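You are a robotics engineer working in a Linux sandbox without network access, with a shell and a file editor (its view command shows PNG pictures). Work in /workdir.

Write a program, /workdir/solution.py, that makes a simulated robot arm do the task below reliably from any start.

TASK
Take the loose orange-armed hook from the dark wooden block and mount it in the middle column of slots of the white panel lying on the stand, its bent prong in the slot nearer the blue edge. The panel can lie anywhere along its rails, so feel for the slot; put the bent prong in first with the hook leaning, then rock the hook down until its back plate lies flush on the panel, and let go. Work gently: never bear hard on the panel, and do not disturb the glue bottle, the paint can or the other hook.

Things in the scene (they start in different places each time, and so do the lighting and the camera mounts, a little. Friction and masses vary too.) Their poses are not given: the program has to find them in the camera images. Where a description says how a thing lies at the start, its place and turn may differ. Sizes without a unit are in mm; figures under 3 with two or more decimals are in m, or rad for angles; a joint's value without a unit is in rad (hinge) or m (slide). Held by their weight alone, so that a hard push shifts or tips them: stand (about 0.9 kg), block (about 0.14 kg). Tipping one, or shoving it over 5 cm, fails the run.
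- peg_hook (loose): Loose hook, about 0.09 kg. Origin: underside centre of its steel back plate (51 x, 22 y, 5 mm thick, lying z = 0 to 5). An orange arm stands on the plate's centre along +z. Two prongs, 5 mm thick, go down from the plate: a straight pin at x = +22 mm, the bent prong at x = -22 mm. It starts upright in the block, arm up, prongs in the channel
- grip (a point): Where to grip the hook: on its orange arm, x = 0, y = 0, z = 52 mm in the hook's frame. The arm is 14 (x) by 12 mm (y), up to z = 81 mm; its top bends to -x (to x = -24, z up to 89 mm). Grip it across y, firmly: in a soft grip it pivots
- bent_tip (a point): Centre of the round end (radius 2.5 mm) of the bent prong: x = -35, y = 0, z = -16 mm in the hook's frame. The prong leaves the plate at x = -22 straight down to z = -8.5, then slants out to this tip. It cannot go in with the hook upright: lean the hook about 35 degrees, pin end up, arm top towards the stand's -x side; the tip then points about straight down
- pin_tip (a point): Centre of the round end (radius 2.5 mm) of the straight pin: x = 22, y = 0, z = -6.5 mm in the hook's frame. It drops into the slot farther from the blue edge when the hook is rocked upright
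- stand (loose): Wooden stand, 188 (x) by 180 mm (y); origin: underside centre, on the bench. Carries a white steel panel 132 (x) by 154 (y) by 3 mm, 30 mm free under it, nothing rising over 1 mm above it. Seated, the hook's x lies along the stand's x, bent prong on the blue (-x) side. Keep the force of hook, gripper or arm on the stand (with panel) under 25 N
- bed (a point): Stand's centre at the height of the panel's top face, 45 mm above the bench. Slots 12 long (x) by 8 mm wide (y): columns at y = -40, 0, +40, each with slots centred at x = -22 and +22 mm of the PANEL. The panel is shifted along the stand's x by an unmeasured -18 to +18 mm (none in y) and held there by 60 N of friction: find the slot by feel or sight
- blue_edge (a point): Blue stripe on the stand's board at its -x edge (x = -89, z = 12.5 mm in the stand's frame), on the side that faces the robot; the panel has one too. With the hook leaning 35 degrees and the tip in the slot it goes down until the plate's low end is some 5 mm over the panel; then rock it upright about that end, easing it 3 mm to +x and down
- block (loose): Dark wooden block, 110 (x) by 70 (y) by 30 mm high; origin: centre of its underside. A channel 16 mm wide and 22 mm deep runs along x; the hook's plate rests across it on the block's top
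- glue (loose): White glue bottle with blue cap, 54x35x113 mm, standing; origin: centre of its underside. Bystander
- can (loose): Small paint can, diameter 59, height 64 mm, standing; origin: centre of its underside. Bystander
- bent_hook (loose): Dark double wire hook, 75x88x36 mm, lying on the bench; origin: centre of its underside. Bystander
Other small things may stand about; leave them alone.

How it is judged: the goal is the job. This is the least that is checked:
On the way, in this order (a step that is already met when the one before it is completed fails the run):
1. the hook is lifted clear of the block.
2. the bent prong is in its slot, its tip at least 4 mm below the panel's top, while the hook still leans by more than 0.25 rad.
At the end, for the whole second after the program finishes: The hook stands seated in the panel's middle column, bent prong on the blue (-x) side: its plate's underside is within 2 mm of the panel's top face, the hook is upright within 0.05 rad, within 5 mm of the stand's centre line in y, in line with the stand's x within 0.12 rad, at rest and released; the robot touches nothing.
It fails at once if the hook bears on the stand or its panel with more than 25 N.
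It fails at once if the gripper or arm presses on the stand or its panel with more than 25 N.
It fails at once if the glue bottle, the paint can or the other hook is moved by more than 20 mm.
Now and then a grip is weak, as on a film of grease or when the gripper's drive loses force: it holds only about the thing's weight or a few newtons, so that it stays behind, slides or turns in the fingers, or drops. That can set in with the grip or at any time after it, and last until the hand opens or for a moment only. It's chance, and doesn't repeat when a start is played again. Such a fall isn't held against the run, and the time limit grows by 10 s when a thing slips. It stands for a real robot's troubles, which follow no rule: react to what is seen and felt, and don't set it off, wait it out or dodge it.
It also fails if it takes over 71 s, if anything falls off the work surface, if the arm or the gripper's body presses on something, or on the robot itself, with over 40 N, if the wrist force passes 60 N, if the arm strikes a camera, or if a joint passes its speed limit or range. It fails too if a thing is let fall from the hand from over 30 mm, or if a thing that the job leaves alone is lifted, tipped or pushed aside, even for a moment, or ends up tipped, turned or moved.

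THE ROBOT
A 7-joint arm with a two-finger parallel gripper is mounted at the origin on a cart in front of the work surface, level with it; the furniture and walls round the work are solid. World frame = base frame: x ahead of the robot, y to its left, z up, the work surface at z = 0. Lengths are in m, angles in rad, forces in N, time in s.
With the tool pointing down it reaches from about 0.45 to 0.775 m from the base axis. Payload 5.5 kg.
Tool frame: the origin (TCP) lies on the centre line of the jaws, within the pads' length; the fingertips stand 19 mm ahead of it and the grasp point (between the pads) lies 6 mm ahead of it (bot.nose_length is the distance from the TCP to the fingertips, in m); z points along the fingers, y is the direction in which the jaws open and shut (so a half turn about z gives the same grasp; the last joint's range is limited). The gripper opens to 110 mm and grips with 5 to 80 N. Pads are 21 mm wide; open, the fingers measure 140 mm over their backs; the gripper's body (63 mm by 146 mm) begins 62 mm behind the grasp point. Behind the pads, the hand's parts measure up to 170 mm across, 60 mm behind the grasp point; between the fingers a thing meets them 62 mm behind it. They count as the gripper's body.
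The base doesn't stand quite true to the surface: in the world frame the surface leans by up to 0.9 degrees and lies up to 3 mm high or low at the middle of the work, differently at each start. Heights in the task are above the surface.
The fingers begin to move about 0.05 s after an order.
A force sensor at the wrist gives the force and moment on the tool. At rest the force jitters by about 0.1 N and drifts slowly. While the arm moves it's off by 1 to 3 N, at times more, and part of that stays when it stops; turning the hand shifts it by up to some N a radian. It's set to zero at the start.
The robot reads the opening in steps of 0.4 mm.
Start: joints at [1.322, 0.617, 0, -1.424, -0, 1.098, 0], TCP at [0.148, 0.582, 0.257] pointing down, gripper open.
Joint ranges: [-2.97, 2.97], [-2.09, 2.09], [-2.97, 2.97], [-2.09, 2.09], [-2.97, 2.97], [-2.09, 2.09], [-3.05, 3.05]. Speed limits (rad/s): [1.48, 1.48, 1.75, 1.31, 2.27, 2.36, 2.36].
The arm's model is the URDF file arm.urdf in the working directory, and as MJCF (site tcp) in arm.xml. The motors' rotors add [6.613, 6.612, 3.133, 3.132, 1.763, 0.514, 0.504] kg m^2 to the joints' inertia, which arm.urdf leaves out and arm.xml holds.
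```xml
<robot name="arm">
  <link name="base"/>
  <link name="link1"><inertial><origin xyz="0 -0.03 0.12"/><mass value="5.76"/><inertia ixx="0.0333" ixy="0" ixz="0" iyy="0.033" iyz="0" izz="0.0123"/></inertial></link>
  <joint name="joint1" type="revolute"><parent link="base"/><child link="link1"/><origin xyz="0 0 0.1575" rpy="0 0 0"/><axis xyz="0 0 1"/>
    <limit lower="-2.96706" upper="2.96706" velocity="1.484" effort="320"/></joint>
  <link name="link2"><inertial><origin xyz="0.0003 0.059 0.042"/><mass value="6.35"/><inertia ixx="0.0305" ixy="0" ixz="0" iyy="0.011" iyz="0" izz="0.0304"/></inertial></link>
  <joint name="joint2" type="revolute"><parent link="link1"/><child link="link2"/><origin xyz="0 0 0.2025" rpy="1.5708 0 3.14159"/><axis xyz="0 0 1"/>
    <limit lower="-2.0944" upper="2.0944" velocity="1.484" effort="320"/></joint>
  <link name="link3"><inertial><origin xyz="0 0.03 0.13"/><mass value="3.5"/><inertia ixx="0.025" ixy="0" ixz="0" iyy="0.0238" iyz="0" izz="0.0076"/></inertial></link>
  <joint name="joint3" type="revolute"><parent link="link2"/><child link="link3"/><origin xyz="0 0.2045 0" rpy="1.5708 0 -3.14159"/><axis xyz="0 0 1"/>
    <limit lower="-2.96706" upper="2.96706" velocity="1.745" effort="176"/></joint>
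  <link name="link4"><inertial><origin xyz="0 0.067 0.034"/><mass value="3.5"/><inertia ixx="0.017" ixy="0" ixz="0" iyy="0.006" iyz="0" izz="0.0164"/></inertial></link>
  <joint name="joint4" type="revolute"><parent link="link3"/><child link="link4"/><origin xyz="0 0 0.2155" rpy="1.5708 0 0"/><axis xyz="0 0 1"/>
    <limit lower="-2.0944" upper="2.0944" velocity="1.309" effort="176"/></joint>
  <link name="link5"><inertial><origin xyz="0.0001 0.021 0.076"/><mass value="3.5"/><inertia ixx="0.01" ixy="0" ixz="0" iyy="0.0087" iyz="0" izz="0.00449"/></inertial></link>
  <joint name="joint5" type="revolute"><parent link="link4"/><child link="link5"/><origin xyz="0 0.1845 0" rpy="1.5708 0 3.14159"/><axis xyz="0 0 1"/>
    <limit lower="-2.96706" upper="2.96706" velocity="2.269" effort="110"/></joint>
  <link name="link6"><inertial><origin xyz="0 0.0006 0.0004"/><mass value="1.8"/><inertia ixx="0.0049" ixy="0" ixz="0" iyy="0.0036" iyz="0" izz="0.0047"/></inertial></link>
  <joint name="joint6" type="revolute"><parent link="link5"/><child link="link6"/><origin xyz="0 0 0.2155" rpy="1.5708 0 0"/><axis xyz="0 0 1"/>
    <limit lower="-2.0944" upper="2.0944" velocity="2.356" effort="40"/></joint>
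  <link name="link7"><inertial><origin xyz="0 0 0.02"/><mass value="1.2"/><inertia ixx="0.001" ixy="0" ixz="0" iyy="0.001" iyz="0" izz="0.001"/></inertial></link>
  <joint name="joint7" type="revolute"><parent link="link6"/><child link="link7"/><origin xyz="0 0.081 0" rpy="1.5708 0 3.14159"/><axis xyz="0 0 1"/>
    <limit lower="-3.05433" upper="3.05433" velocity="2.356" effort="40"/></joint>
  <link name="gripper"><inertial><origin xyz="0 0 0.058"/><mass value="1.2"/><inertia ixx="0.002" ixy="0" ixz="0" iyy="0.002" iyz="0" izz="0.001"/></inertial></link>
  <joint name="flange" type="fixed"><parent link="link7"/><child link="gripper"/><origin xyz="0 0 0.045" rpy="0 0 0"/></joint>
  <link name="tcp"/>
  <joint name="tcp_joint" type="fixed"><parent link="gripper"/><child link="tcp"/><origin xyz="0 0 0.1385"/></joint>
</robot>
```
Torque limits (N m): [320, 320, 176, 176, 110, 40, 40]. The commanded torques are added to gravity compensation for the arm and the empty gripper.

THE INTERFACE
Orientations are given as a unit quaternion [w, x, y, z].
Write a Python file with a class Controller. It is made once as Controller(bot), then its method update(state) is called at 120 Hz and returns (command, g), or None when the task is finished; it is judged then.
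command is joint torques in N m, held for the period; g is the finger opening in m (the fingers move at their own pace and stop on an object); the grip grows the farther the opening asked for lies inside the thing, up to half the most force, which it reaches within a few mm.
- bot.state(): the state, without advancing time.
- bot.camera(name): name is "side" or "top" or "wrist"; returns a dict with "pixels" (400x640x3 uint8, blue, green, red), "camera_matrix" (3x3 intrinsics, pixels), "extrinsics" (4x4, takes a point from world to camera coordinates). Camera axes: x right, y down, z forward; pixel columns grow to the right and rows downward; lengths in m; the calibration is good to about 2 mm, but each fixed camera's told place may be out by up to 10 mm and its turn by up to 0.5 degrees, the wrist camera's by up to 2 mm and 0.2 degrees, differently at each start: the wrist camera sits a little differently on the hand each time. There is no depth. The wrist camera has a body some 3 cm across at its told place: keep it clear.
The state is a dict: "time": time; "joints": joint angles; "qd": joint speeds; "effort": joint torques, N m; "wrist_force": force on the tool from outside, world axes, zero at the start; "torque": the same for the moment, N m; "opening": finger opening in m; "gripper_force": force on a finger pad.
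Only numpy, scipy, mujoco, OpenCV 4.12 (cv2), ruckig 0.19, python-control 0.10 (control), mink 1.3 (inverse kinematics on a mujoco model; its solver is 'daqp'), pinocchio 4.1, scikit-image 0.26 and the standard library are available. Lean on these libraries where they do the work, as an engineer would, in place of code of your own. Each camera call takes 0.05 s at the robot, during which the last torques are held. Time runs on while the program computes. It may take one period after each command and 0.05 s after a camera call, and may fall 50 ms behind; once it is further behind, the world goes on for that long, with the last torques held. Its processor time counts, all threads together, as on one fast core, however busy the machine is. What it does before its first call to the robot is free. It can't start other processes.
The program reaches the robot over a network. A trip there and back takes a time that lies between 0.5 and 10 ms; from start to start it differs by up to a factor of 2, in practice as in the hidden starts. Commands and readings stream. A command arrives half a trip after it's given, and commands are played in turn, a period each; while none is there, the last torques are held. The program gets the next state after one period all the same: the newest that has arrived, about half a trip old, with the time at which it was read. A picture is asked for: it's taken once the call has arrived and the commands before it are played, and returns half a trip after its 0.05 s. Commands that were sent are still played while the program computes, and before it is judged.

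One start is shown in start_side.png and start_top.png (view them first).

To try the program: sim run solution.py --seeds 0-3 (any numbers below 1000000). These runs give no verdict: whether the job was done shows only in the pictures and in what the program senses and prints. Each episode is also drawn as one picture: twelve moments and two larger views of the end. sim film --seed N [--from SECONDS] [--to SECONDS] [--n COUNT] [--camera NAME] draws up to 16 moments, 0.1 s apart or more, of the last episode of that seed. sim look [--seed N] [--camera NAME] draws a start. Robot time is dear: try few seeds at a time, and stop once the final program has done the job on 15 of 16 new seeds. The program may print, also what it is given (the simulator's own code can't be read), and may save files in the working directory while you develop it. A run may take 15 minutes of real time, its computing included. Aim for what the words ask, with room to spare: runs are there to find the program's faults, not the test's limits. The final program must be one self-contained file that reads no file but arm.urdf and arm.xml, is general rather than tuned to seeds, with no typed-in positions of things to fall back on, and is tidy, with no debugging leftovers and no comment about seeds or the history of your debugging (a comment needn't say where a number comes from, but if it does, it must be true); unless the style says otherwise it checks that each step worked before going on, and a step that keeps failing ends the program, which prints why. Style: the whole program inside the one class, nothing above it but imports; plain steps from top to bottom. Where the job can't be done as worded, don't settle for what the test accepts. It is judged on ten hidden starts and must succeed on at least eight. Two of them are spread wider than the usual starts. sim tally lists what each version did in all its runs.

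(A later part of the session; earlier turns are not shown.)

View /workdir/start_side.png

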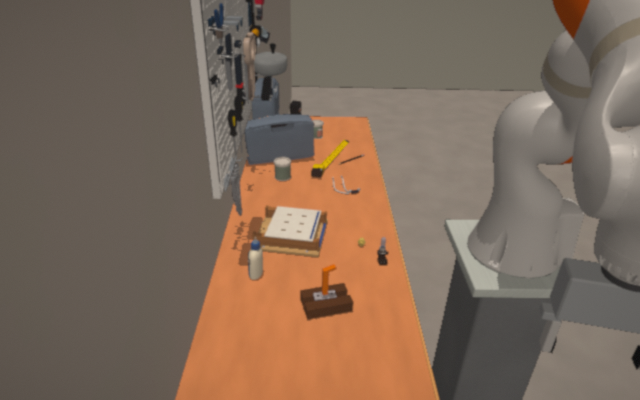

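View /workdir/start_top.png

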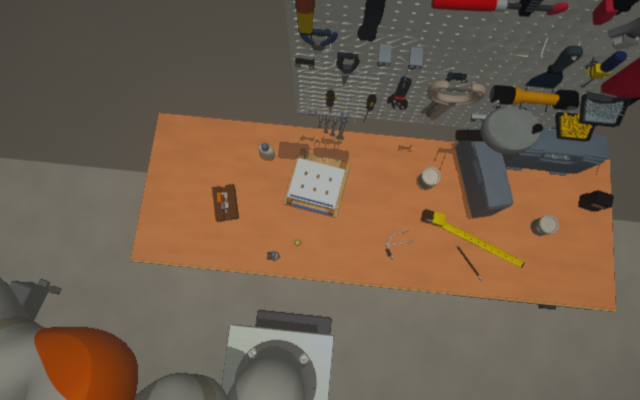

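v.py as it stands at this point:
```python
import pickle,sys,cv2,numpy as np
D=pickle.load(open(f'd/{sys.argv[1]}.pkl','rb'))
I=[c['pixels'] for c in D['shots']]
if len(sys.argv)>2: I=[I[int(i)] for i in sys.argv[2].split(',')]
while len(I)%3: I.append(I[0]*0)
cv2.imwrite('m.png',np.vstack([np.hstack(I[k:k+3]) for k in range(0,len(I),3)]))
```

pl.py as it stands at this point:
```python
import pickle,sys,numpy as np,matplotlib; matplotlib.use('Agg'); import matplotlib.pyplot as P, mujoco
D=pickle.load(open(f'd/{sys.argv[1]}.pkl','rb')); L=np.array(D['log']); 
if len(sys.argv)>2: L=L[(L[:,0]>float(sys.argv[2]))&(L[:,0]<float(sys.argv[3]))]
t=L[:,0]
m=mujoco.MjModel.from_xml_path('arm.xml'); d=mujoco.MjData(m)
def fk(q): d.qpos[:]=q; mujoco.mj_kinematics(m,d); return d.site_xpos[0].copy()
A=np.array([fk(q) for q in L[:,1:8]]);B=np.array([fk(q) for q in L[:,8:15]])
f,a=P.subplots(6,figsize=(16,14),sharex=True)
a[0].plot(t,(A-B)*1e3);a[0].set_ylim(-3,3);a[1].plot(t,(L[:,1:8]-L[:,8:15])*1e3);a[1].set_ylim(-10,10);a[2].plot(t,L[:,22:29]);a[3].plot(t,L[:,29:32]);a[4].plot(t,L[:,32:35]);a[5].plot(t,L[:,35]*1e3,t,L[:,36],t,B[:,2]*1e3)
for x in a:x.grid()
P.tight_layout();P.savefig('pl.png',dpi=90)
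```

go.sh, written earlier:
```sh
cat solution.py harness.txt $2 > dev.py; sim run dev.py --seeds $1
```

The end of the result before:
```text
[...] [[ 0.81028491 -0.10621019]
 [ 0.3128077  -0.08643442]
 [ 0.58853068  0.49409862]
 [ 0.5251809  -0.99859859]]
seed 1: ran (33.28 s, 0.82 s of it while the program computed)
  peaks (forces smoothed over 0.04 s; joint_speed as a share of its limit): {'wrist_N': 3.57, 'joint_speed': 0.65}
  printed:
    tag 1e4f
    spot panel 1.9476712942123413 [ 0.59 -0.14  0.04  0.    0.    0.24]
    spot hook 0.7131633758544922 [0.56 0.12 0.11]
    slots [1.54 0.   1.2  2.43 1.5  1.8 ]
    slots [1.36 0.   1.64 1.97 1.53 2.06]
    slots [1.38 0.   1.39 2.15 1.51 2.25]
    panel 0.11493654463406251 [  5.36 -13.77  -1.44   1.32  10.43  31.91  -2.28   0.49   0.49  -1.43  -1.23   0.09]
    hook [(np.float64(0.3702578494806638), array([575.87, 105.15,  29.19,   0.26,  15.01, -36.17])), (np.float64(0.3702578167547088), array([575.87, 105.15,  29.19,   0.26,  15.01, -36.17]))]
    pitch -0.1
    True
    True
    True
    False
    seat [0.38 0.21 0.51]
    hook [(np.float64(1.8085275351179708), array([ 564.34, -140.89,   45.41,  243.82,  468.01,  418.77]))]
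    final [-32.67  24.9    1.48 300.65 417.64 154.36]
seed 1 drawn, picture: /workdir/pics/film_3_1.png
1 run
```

```bash
cd /workdir; python v.py 1e4f 1,2,3,4,5,6,7,8,9,10,11,12,13,14,15; python pl.py 1e4f
```

View /workdir/m.png

View /workdir/pl.png

View /workdir/pics/film_3_1.png

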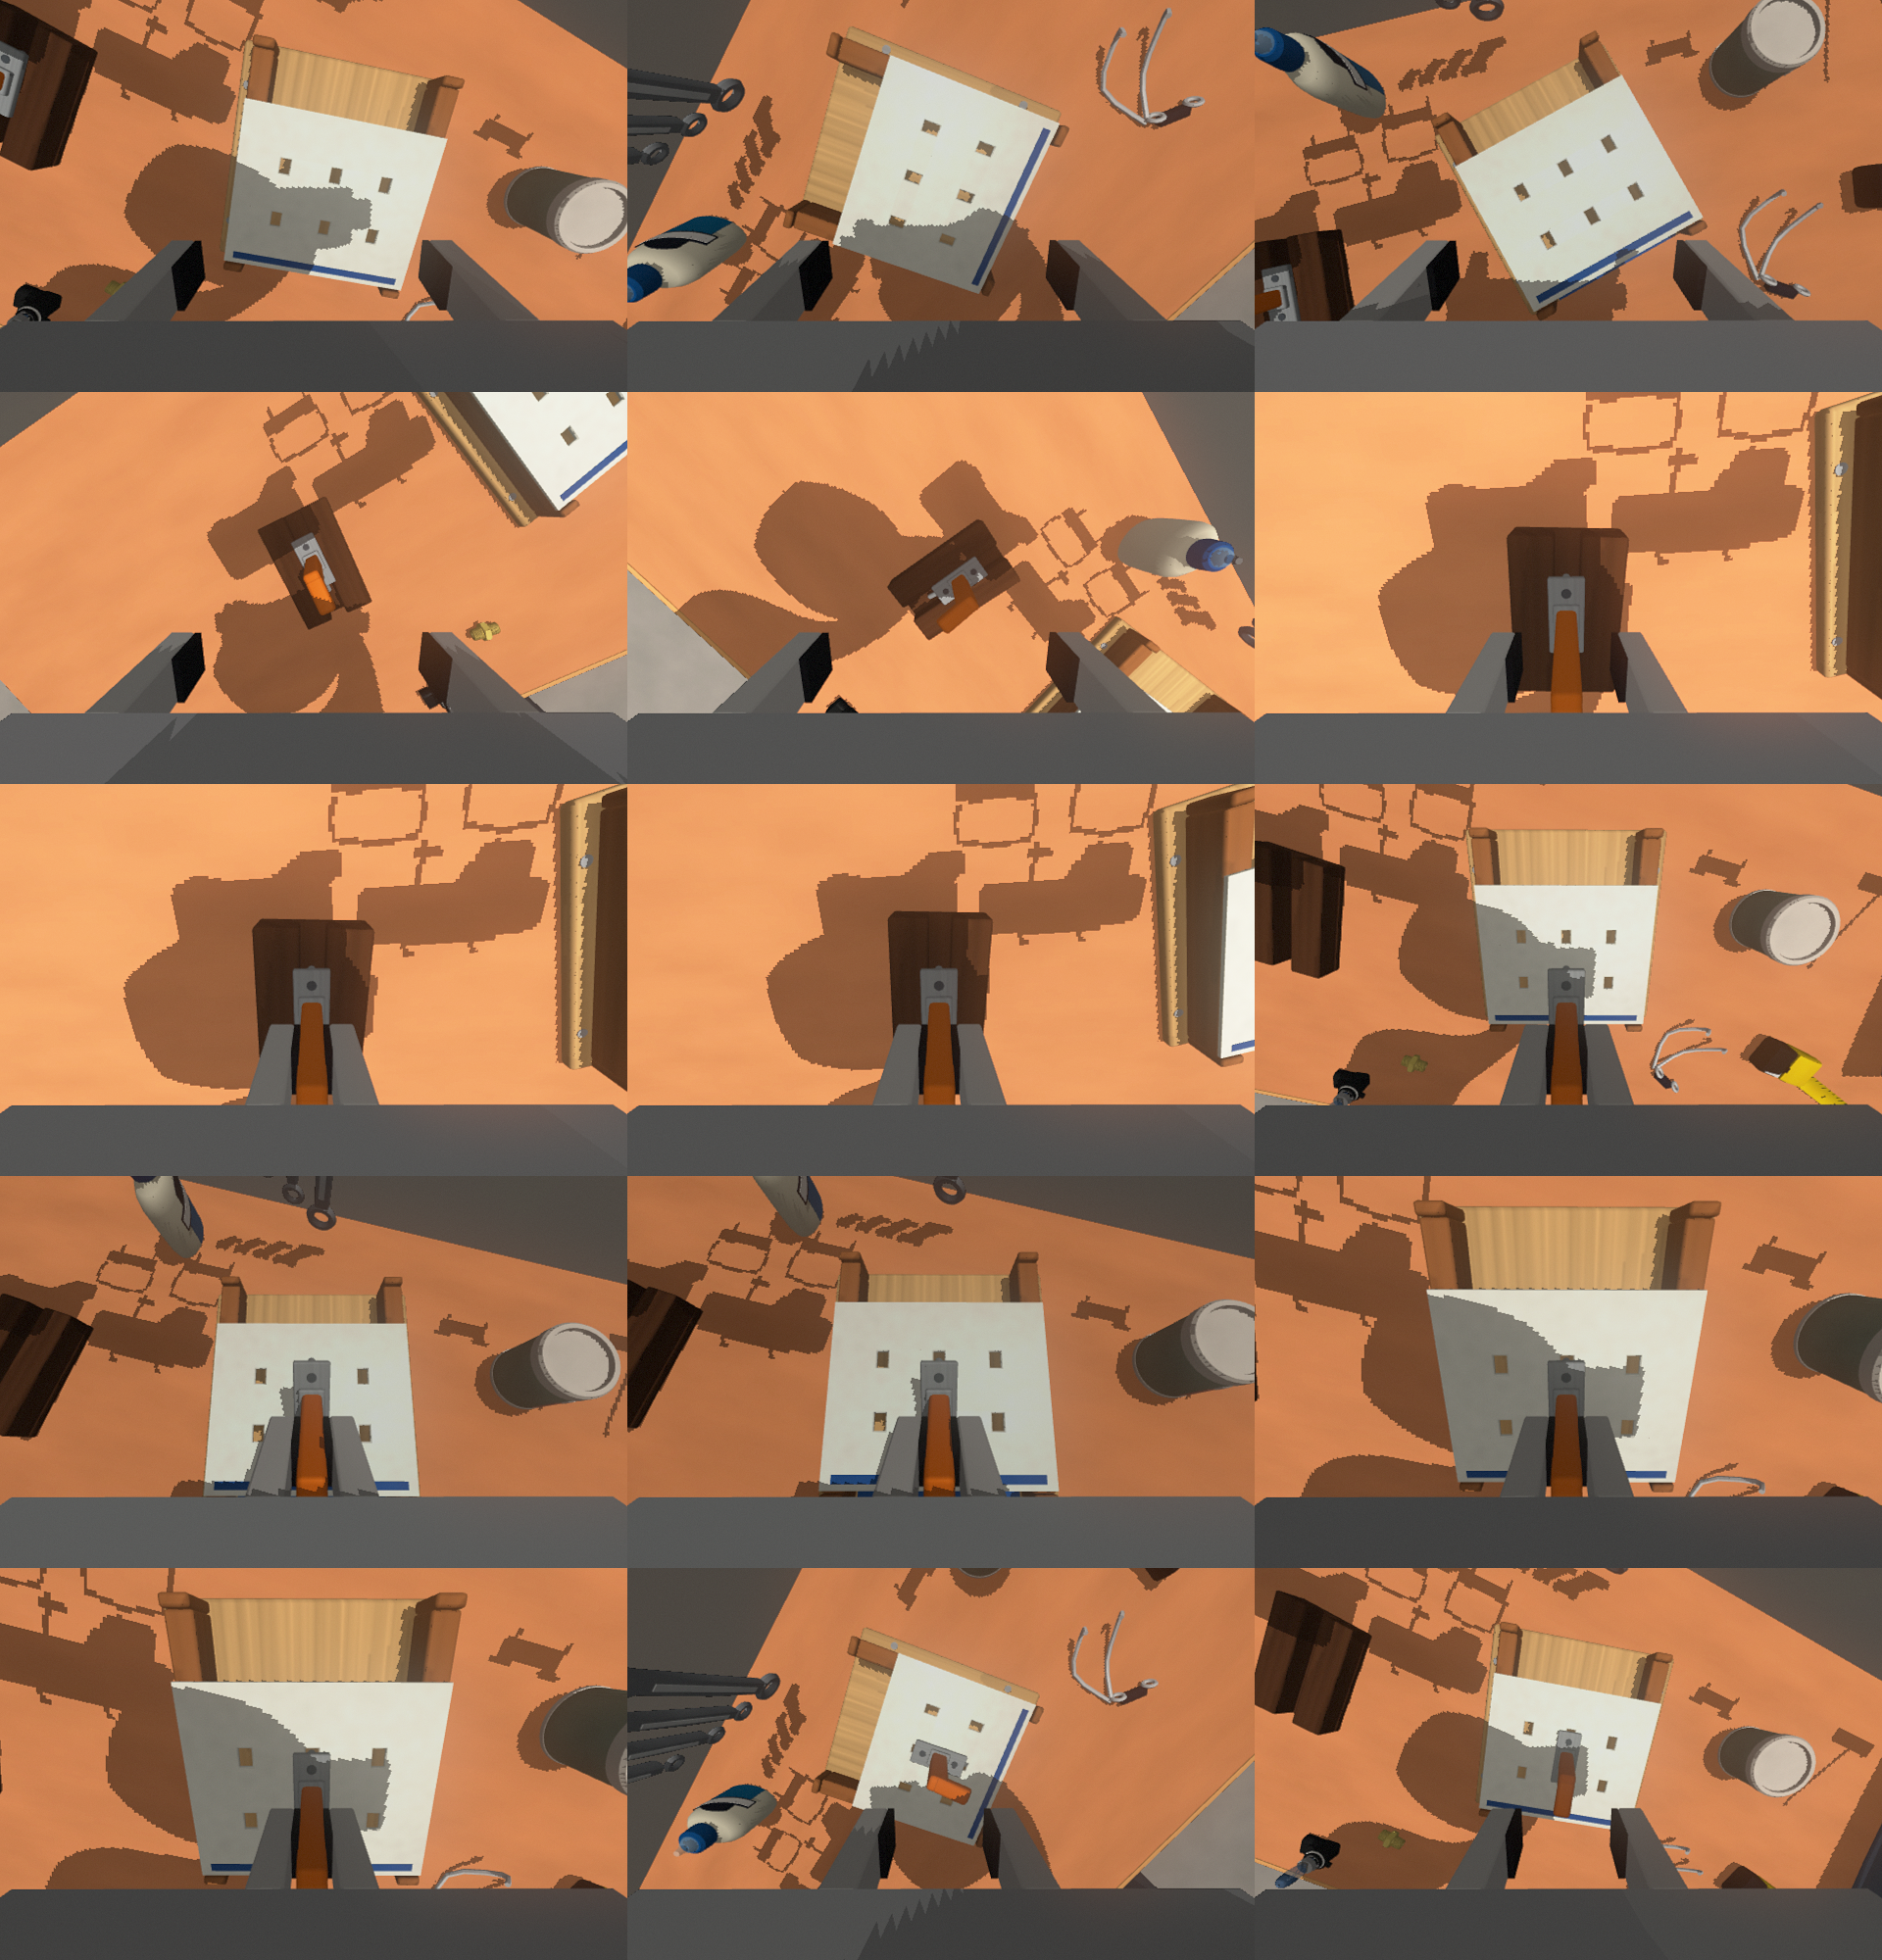

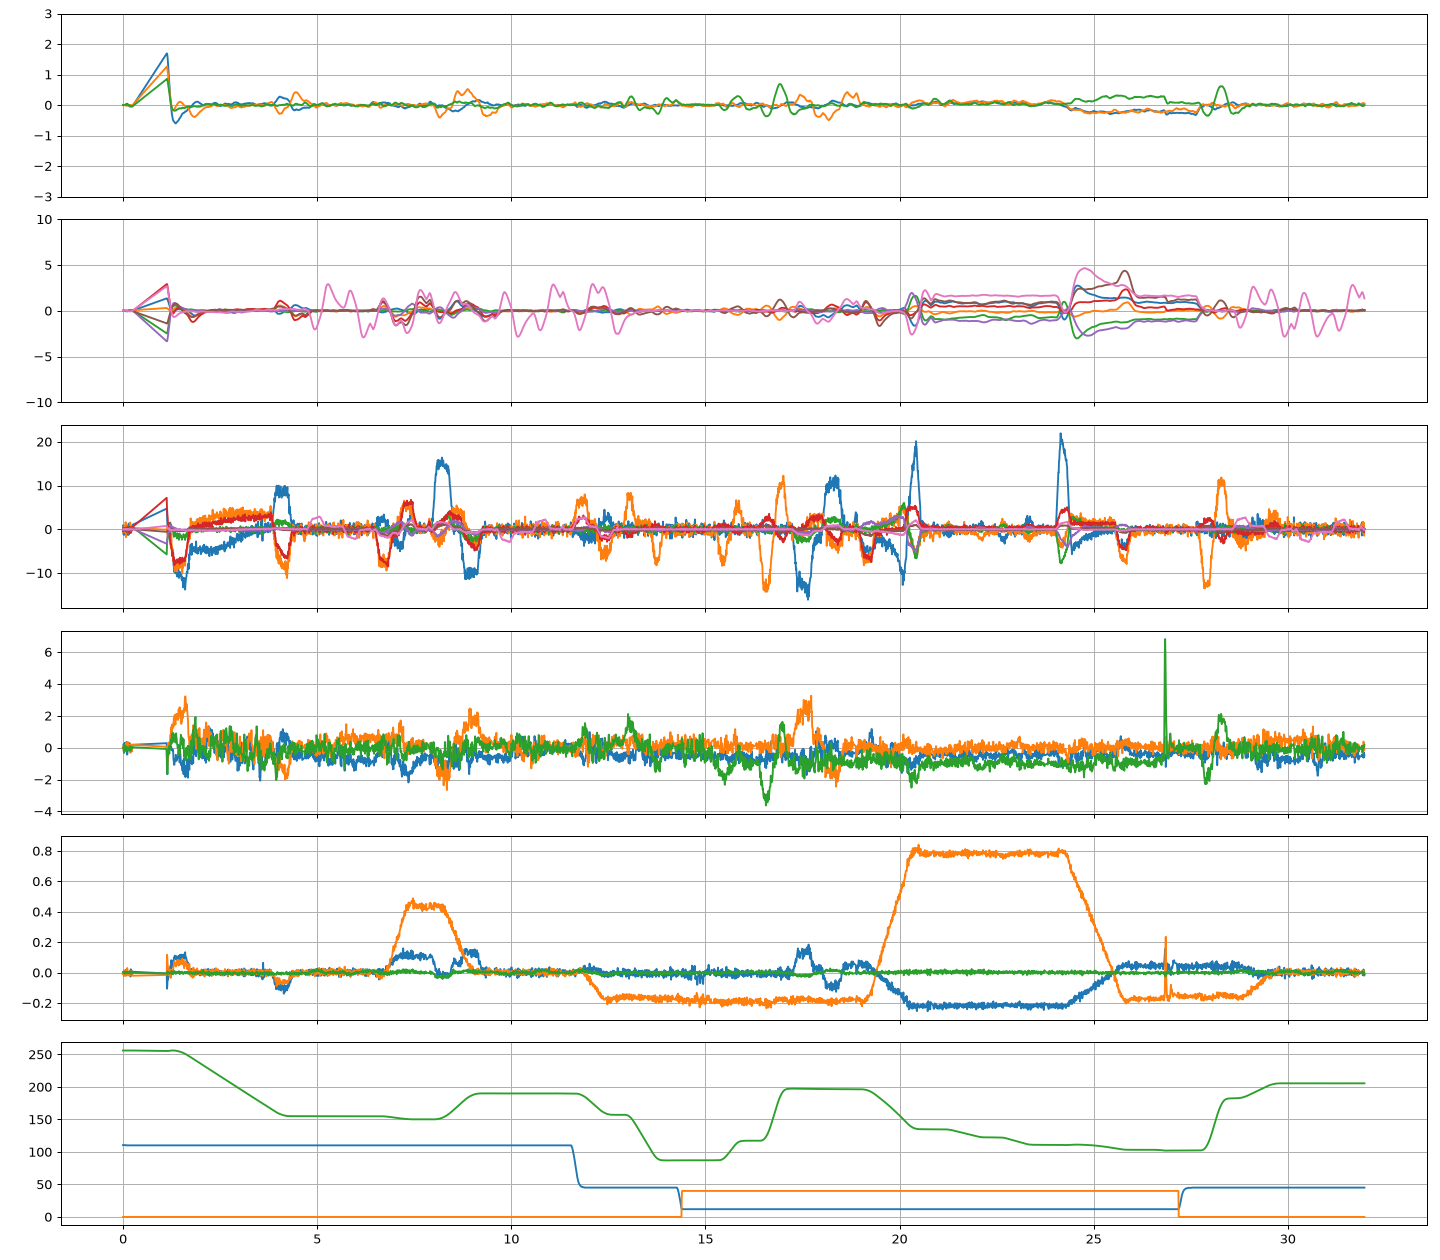

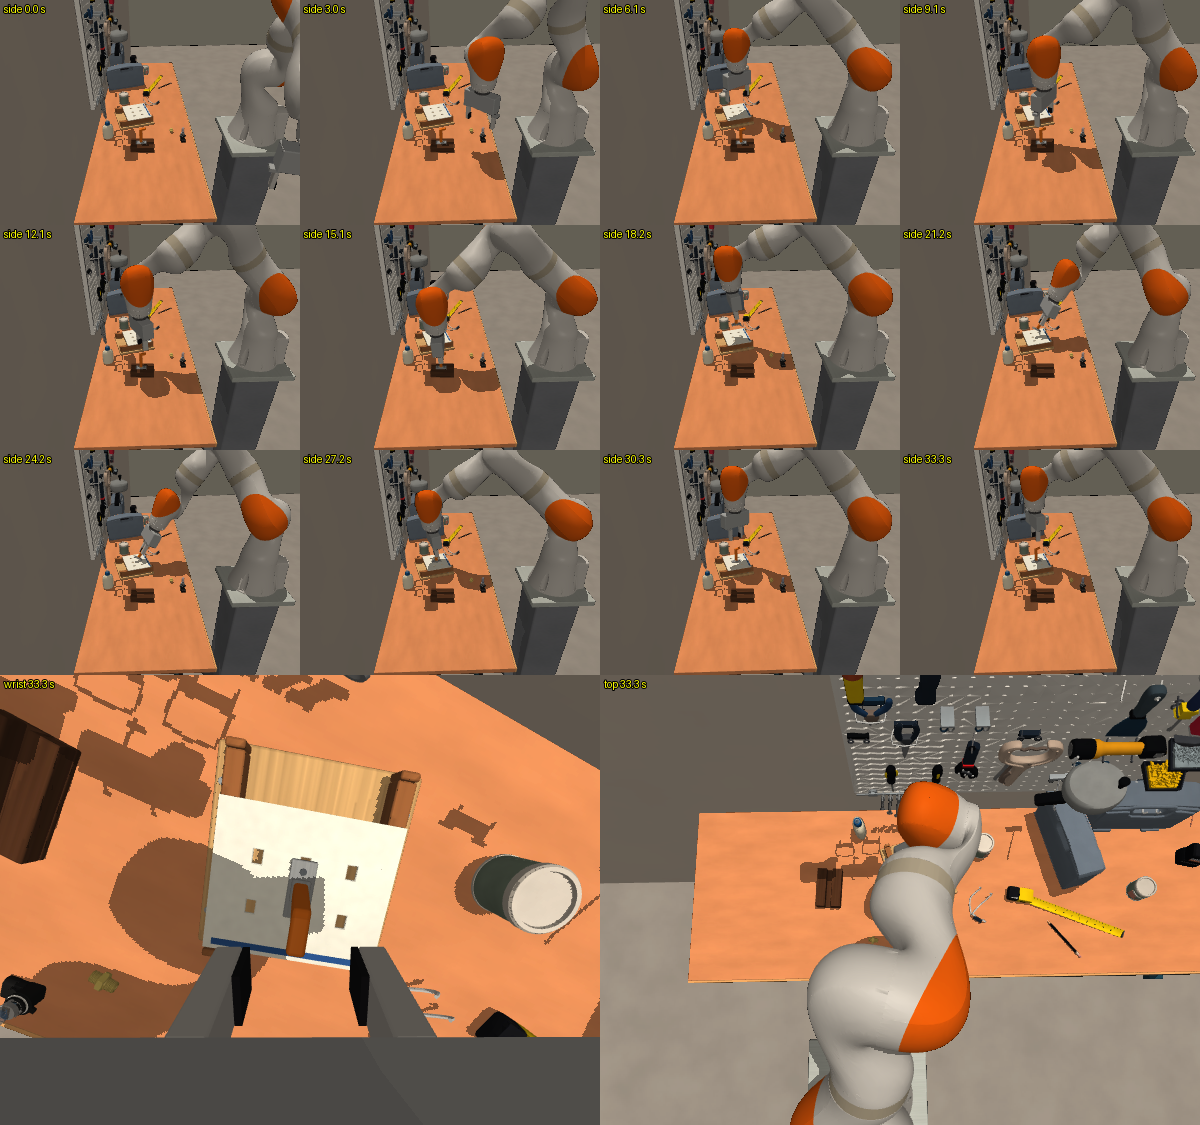

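```bash
cd /workdir; cat > z.py <<'E'
import pickle,sys,cv2,numpy as np
S=pickle.load(open(f'd/{sys.argv[1]}.pkl','rb'))['shots']
o=[]
for i in map(int,sys.argv[2].split(',')):
    im=S[i]['pixels'][150:330,260:380]; h=cv2.cvtColor(im,cv2.COLOR_BGR2HSV)
    m=cv2.inRange(h,(5,195,45),(22,255,255))
    o.append(np.vstack([im,cv2.applyColorMap(np.clip((h[...,1].astype(int)-127)*2,0,255).astype('u1'),cv2.COLORMAP_JET),cv2.cvtColor(m,8)]))
cv2.imwrite('m.png',cv2.resize(np.hstack(o),None,fx=2.7,fy=2.7,interpolation=0))
E
python z.py 1e4f 4,5,8,10,14,15
```

View /workdir/m.png

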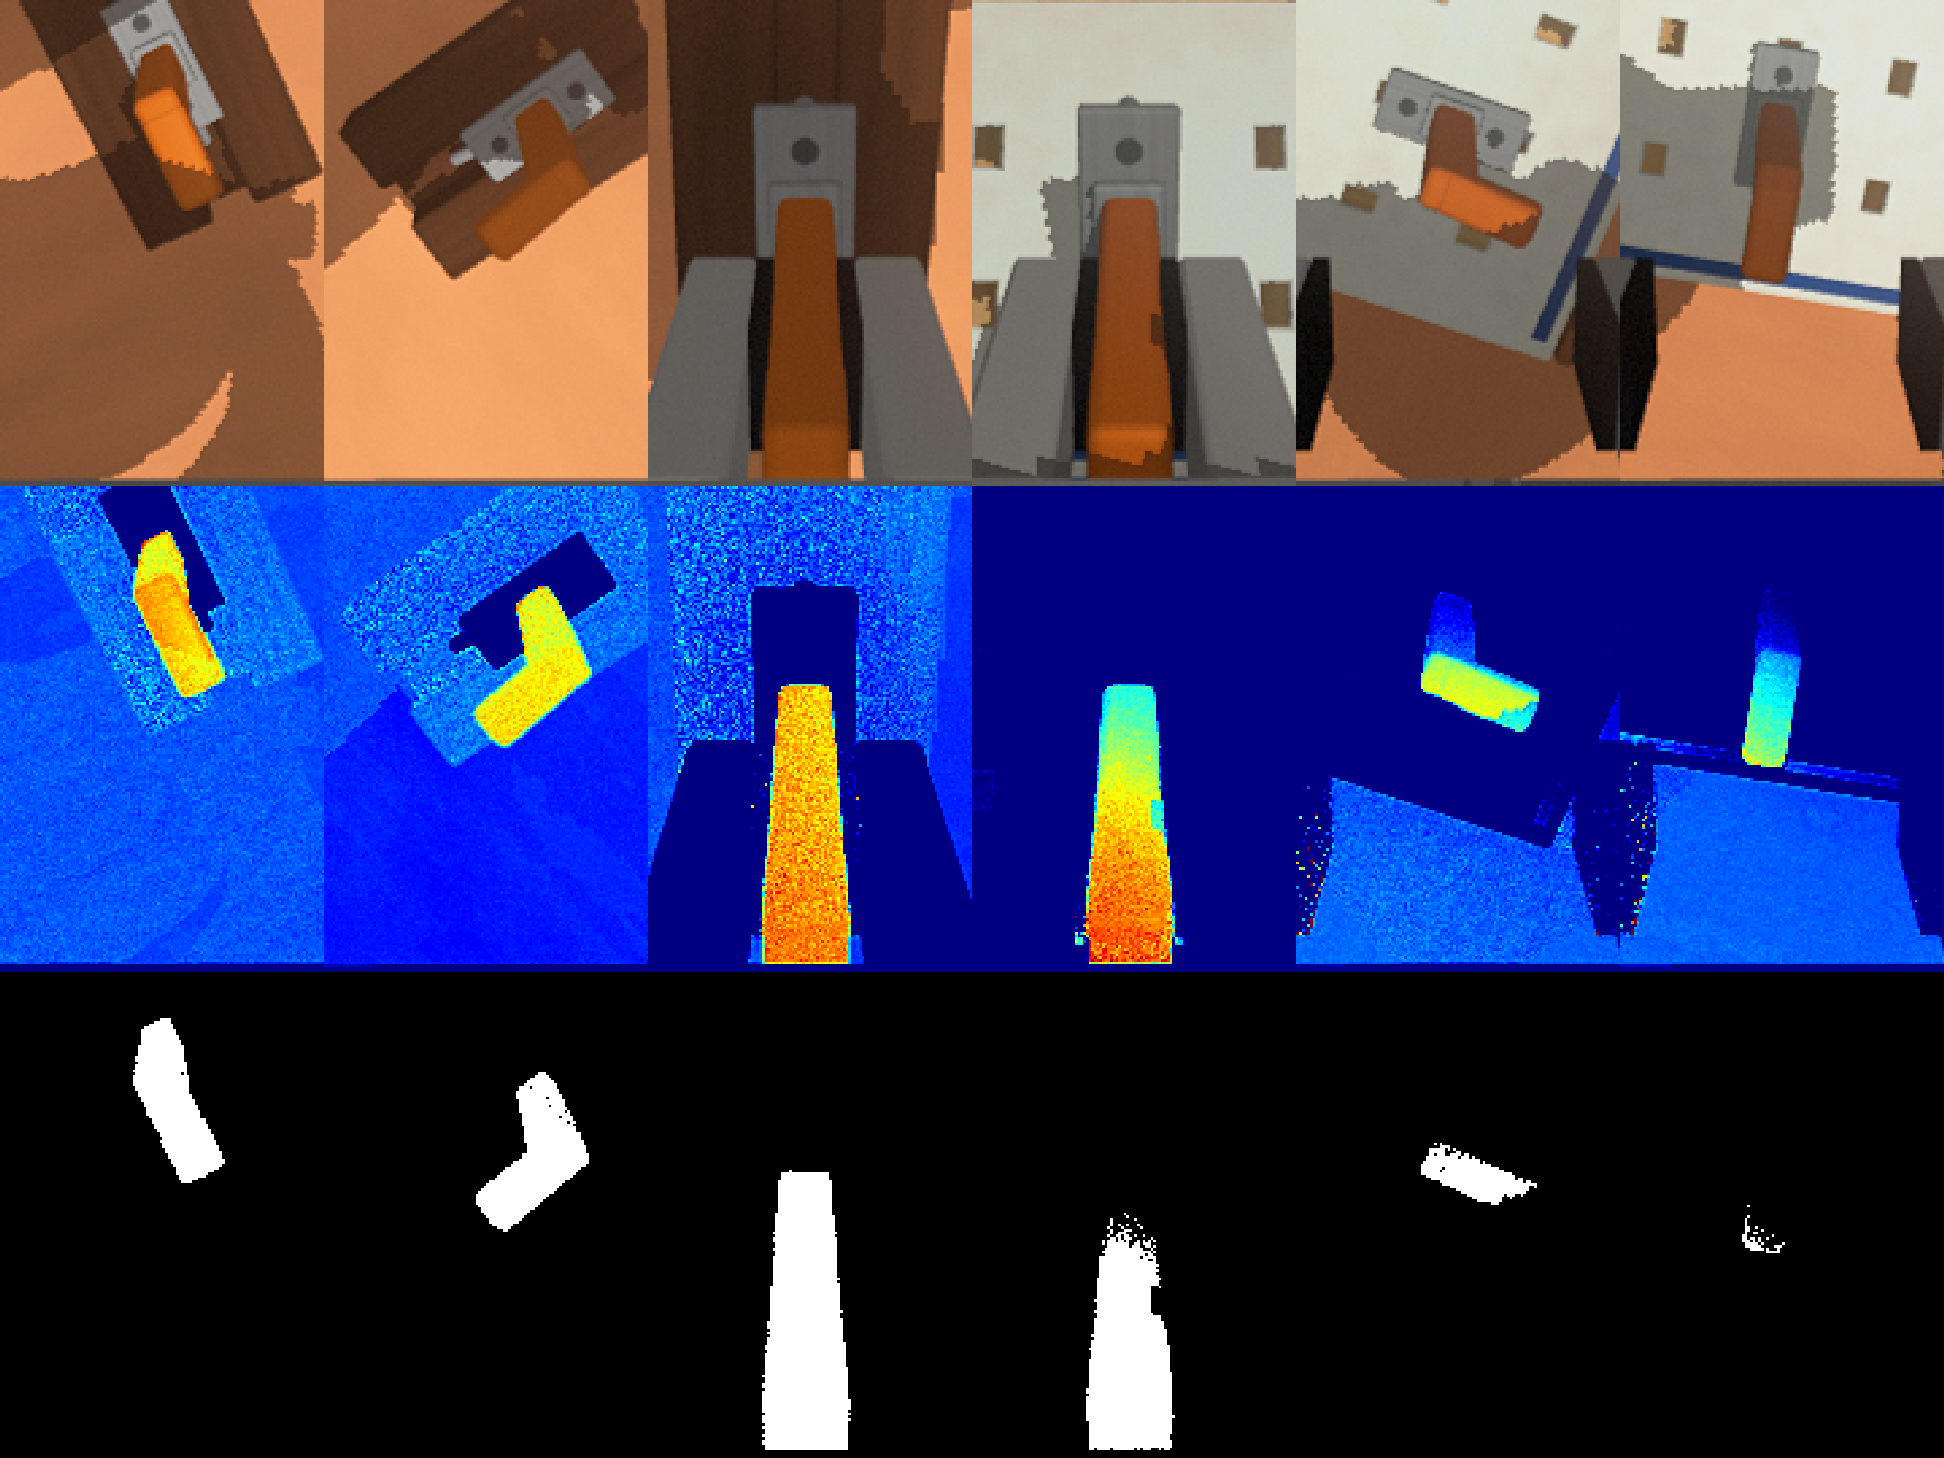

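```bash
cd /workdir; cat > b.py <<'E'
import pickle,cv2,numpy as np
S=pickle.load(open('d/1e4f.pkl','rb'))['shots']
for i in (7,8,9,10,11,12,13):
    im=S[i]['pixels']; print(i,[im[y-1:y+2,316:321].mean((0,1)).round().astype(int).tolist() for y in (228,245,265,285,300)], im[255:265,300:303].mean((0,1)).round(),im[360:370,300:330].mean((0,1)).round())
for gam in(1,2.2):
 for sg in(5,10,15,20,30,50,80):
  A=[];b=[]
  for i in (7,8,9,10,11,12,13):
    im=(S[i]['pixels']/255.)**gam; bl=cv2.GaussianBlur(im,(0,0),sg)
    for y in range(228,300,4): A.append([im[y-1:y+2,316:321,2].mean(),bl[y,318,0]]); b.append(im[y-1:y+2,316:321,0].mean())
  x=np.linalg.lstsq(A,b)[0]; print(gam,sg,x,np.std(np.array(A)@x-b)/np.std(b))
E
python b.py
```

```text
7 [[20, 60, 119], [20, 60, 120], [18, 60, 120], [17, 60, 121], [16, 59, 121]] [17. 18. 23.] [83. 84. 85.]
8 [[18, 57, 113], [19, 57, 114], [16, 57, 115], [16, 57, 115], [15, 56, 115]] [15. 17. 22.] [79. 80. 80.]
9 [[33, 57, 102], [27, 54, 100], [20, 51, 100], [15, 50, 100], [14, 49, 100]] [17. 19. 22.] [68. 68. 69.]
10 [[40, 76, 139], [33, 72, 137], [26, 69, 137], [20, 67, 137], [17, 65, 137]] [25. 27. 28.] [90. 91. 91.]
11 [[38, 72, 132], [32, 69, 131], [25, 66, 132], [19, 63, 131], [16, 63, 132]] [23. 25. 27.] [86. 87. 87.]
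12 [[31, 54, 96], [24, 50, 95], [17, 48, 94], [14, 46, 94], [12, 45, 93]] [16. 17. 18.] [64. 65. 65.]
13 [[30, 54, 96], [24, 50, 94], [17, 48, 94], [13, 46, 93], [13, 46, 94]] [16. 17. 18.] [64. 64. 65.]
1 5 [0.03865053 0.75688935] 0.28546443877225935
1 10 [0.08127912 0.41461381] 0.39239919966613646
1 15 [0.05270837 0.38210448] 0.26694032830085707
1 20 [0.01868491 0.37898107] 0.17095054128409964
1 30 [-0.0063296   0.32848162] 0.32867332775149943
1 50 [0.02069182 0.22220409] 0.5883201026713949
1 80 [0.03866431 0.18767739] 0.7336823329342275
2.2 5 [0.01302132 0.40740048] 0.49319844369918453
2.2 10 [0.01240426 0.15763932] 0.40486134413427144
2.2 15 [0.00496292 0.11152268] 0.2281968648499657
2.2 20 [-0.0005024   0.08950789] 0.16067226144573138
2.2 30 [-0.00508093  0.06355184] 0.30868334114478924
2.2 50 [-0.00046052  0.0369051 ] 0.5848821713591014
2.2 80 [0.00642655 0.02725303] 0.7472106612485561
```

```bash
cd /workdir; cat > z.py <<'E'
import pickle,sys,cv2,numpy as np
o=[]
def dg(im,k):
    l=(im.astype('f4')/255)**2.2; l=np.maximum(l-k*cv2.GaussianBlur(l,(0,0),20),0); return cv2.cvtColor((255*l**(1/2.2)).astype('u1'),cv2.COLOR_BGR2HSV)
for a in sys.argv[1:]:
  t,ii=a.split(':'); S=pickle.load(open(f'd/{t}.pkl','rb'))['shots']
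  for i in map(int,ii.split(',')):
    im=S[i]['pixels']; r=np.s_[150:330,260:380]
    o.append(np.vstack([im[r]]+[cv2.applyColorMap(np.clip((dg(im,k)[r][...,1].astype(int)-127)*2,0,255).astype('u1'),cv2.COLORMAP_JET) for k in(.05,.08)]))
cv2.imwrite('m.png',cv2.resize(np.hstack(o),None,fx=2,fy=2,interpolation=0))
E
python z.py 1e4f:4,5,8,10,14,15 f909:8,9
```

View /workdir/m.png

```bash
cd /workdir; sh go.sh 2-5
```

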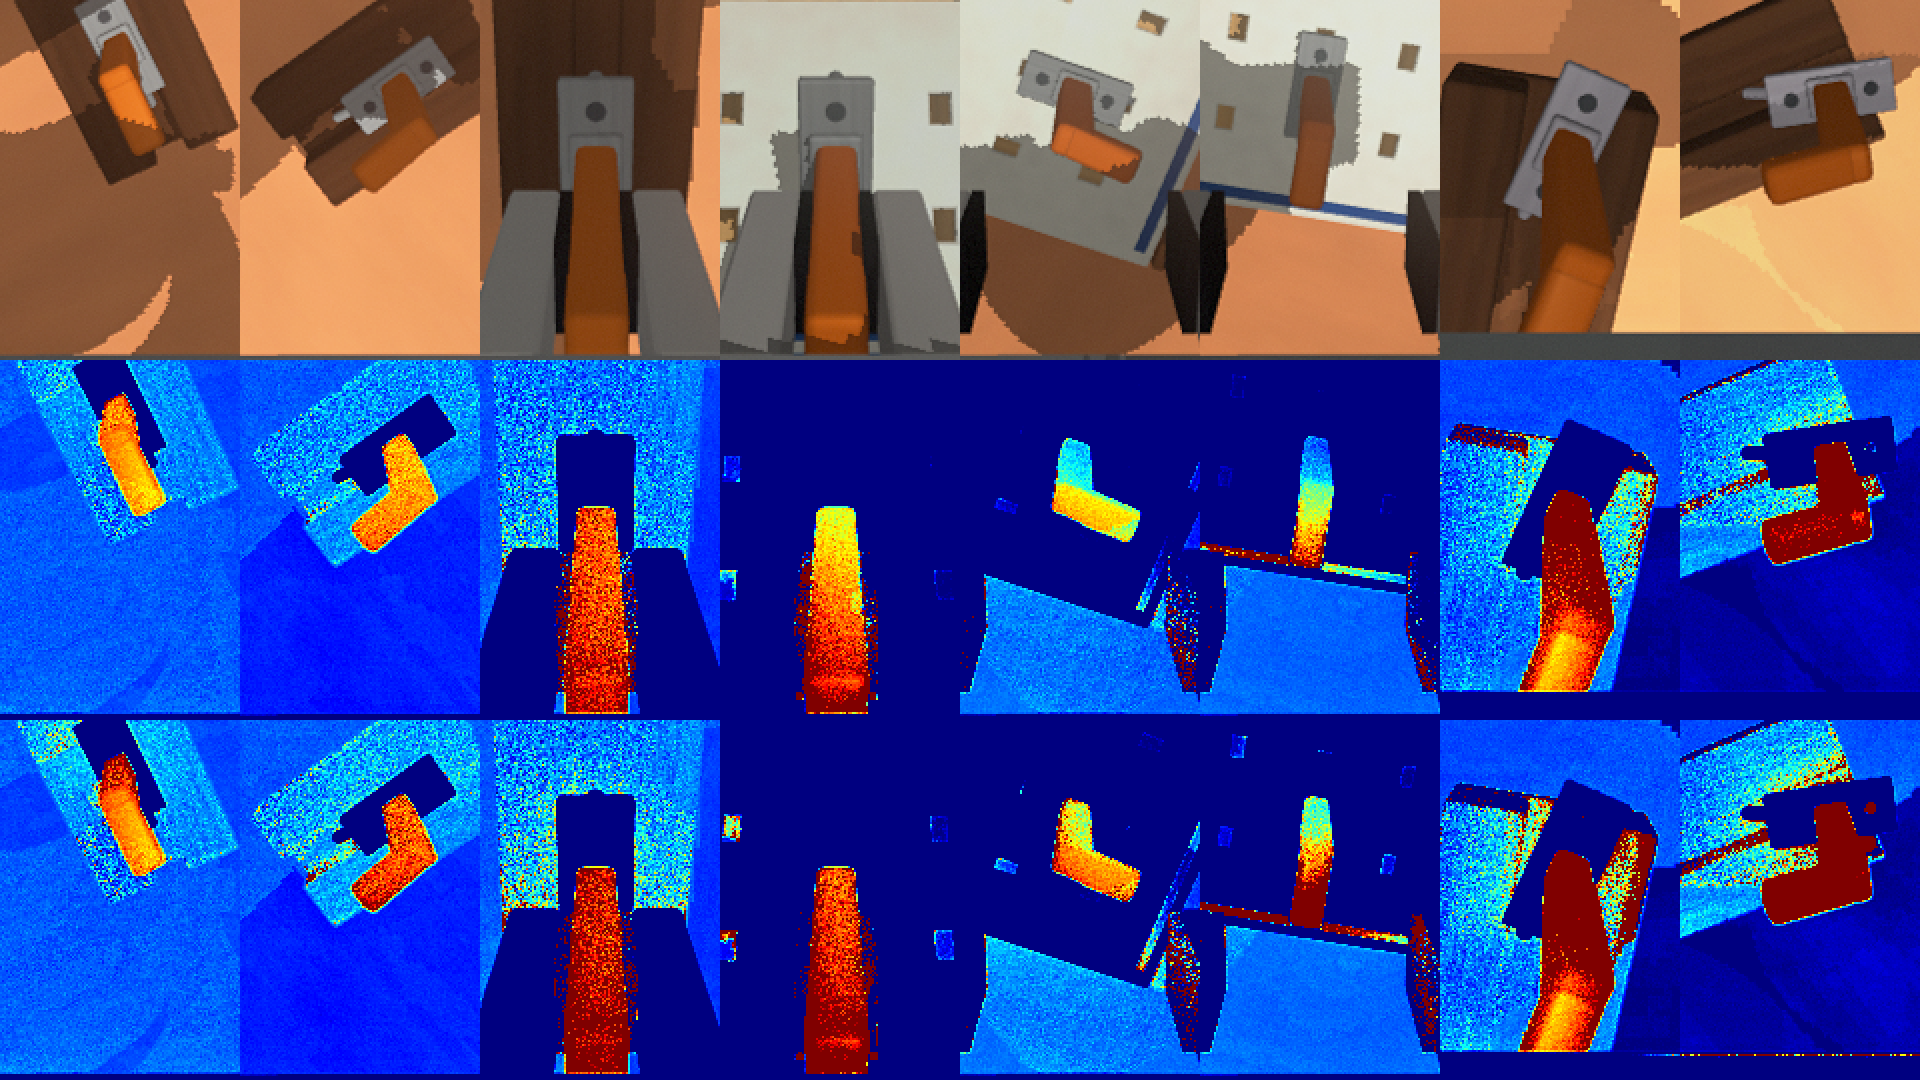

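```text
seed 2: ran (31.99 s, 0.88 s of it while the program computed)
  peaks (forces smoothed over 0.04 s; joint_speed as a share of its limit): {'wrist_N': 4.34, 'joint_speed': 0.65}
  printed:
    tag db62
    spot panel 1.935972809791565 [ 0.65  0.2   0.04  0.    0.   -0.24]
    spot hook 0.5338613986968994 [ 0.5  -0.07  0.11]
    slots [0.26 0.   0.15 0.07 0.3  0.42]
    slots [0.2  0.   0.16 0.19 0.27 0.12]
    slots [0.24 0.   0.24 0.25 0.15 0.32]
    panel 0.0752073622384132 [-11.59  -5.09   1.95   9.27   1.43  -5.19  -0.77   1.05   0.7   -0.78  -0.09   0.13]
    hook [(np.float64(0.4045851662381424), array([ 501.74,  -72.14,   29.18,   10.24,   -3.6 , -272.86])), (np.float64(0.4045850853466829), array([ 501.74,  -72.14,   29.18,   10.24,   -3.6 , -272.86]))]
    pitch -0.1
    True
    True
    True
    False
    seat [ 0.22 -0.28  0.28]
    hook [(np.float64(0.2726015645869929), array([ 637.67,  197.46,   47.2 ,    8.17,    0.93, -236.19]))]
    final [ 0.22 -0.31  0.25 -1.3   0.51  8.99]
seed 3: ran (32.42 s, 0.93 s of it while the program computed)
  peaks (forces smoothed over 0.04 s; joint_speed as a share of its limit): {'wrist_N': 4.0, 'joint_speed': 0.65}
  printed:
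    tag 3295
    spot panel 1.9658255577087402 [ 0.57 -0.11  0.04  0.    0.    0.08]
    spot hook 0.5456570386886597 [0.49 0.06 0.11]
    slots [1.37 0.   1.41 2.14 1.54 2.05]
    slots [1.28 0.   1.27 2.07 1.34 1.6 ]
    slots [1.64 0.   1.3  2.03 1.58 1.88]
    panel 0.08237924771390419 [  0.79   9.6   -2.4    4.14  -9.26 -29.73  -0.96  -0.06   0.35  -0.69  -1.04  -0.03]
    hook [(np.float64(0.17661126763060864), array([ 502.68,   64.12,   28.04,    5.66,  -12.78, -193.19])), (np.float64(0.17661119999148445), array([ 502.68,   64.12,   28.04,    5.66,  -12.78, -193.19]))]
    pitch -0.3
    True
    True
    True
    False
    seat [0.37 0.25 0.63]
    hook [(np.float64(0.19060834143686964), array([ 566.44, -102.02,   43.2 ,    5.01,  -13.33,   43.04]))]
    final [ 0.44  0.33  0.6   0.37 -4.27 -7.22]
seed 4: stopped at 29.87 s: the program stopped with an error, or used up its computing time (29.87 s, 0.86 s of it while the program computed)
  peaks (forces smoothed over 0.04 s; joint_speed as a share of its limit): {'wrist_N': 3.17, 'joint_speed': 0.65}
  printed:
    Traceback (most recent call last):
      File "/workdir/dev.py", line 378, in update
        r=Base.update(s,st)
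      File "/workdir/dev.py", line 54, in update
        next(self.steps)
        ~~~~^^^^^^^^^^^^
      File "/workdir/dev.py", line 103, in job
        hook = yield from self.measure_hook(hook=panel)
               ^^^^^^^^^^^^^^^^^^^^^^^^^^^^^^^^^^^^^^^^
      File "/workdir/dev.py", line 130, in measure_hook
        views.append((view, self.arm_outline(view, spot)))
                            ~~~~~~~~~~~~~~~~^^^^^^^^^^^^
      File "/workdir/dev.py", line 225, in arm_outline
        points = max(contours, key=cv2.contourArea)[:, 0].astype(float)
                 ~~~^^^^^^^^^^^^^^^^^^^^^^^^^^^^^^^
    ValueError: max() iterable argument is empty
    tag 8b63
    spot panel 2.133608818054199 [ 0.59 -0.06  0.04  0.    0.    0.08]
    spot hook 0.4575687646865845 [0.51 0.27 0.11]
    slots [0.36 0.   0.44 0.78 0.48 0.37]
    slots [0.28 0.   0.52 0.51 0.46 0.71]
    slots [0.65 0.   0.25 0.9  0.48 0.6 ]
    panel 0.08610011801579748 [ 9.72 -2.11  1.66 -0.9   8.26  7.13 -0.9  -0.72  1.95 -0.1  -1.24  0.05]
    hook [(np.float64(3.062306074755526), array([  528.67,   277.8 ,    51.49,   228.98,  -134.62, -1509.99])), (np.float64(1.3520579153057322), array([521.47, 276.06,  32.08,   7.39,  21.14, 247.75]))]
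    pitch -0.3
    True
    True
    True
    False
    seat [0.52 0.05 0.78]
seed 5: ran (32.37 s, 0.85 s of it while the program computed)
  peaks (forces smoothed over 0.04 s; joint_speed as a share of its limit): {'wrist_N': 3.09, 'joint_speed': 0.65}
  printed:
    tag 3e75
    spot panel 2.0968472957611084 [0.61 0.28 0.04 0.   0.   0.16]
    spot hook 0.2543535530567169 [ 0.6  -0.07  0.11]
    slots [0.47 0.   0.71 0.6  0.71 1.02]
    slots [0.3  0.   0.54 0.81 0.68 0.81]
    slots [0.51 0.   0.73 0.82 0.72 1.17]
    panel 0.08065477804403674 [ -0.23   3.64   3.27  11.67  -0.22 -15.85  -0.56  -1.4    0.97   1.1   -0.69  -0.07]
    hook [(np.float64(0.36274513682437115), array([ 611.13,  -69.2 ,   29.01,   14.57,    7.96, -422.58])), (np.float64(2.535974587863105), array([ 616.67,  -70.54,   45.53, -207.4 , -161.44, 1325.41]))]
    pitch -0.2
    True
    True
    True
    False
    seat [0.62 0.03 0.24]
    hook [(np.float64(0.23078742866476504), array([613.76, 279.61,  48.72,  10.74,   3.39, 150.68]))]
    final [ 0.56 -0.02  0.45 -0.73  2.77  6.52]
seed 2 drawn, picture: /workdir/pics/film_7_2.png
seed 3 drawn, picture: /workdir/pics/film_7_3.png
seed 4 drawn, picture: /workdir/pics/film_7_4.png
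seed 5 drawn, picture: /workdir/pics/film_7_5.png
4 run
```

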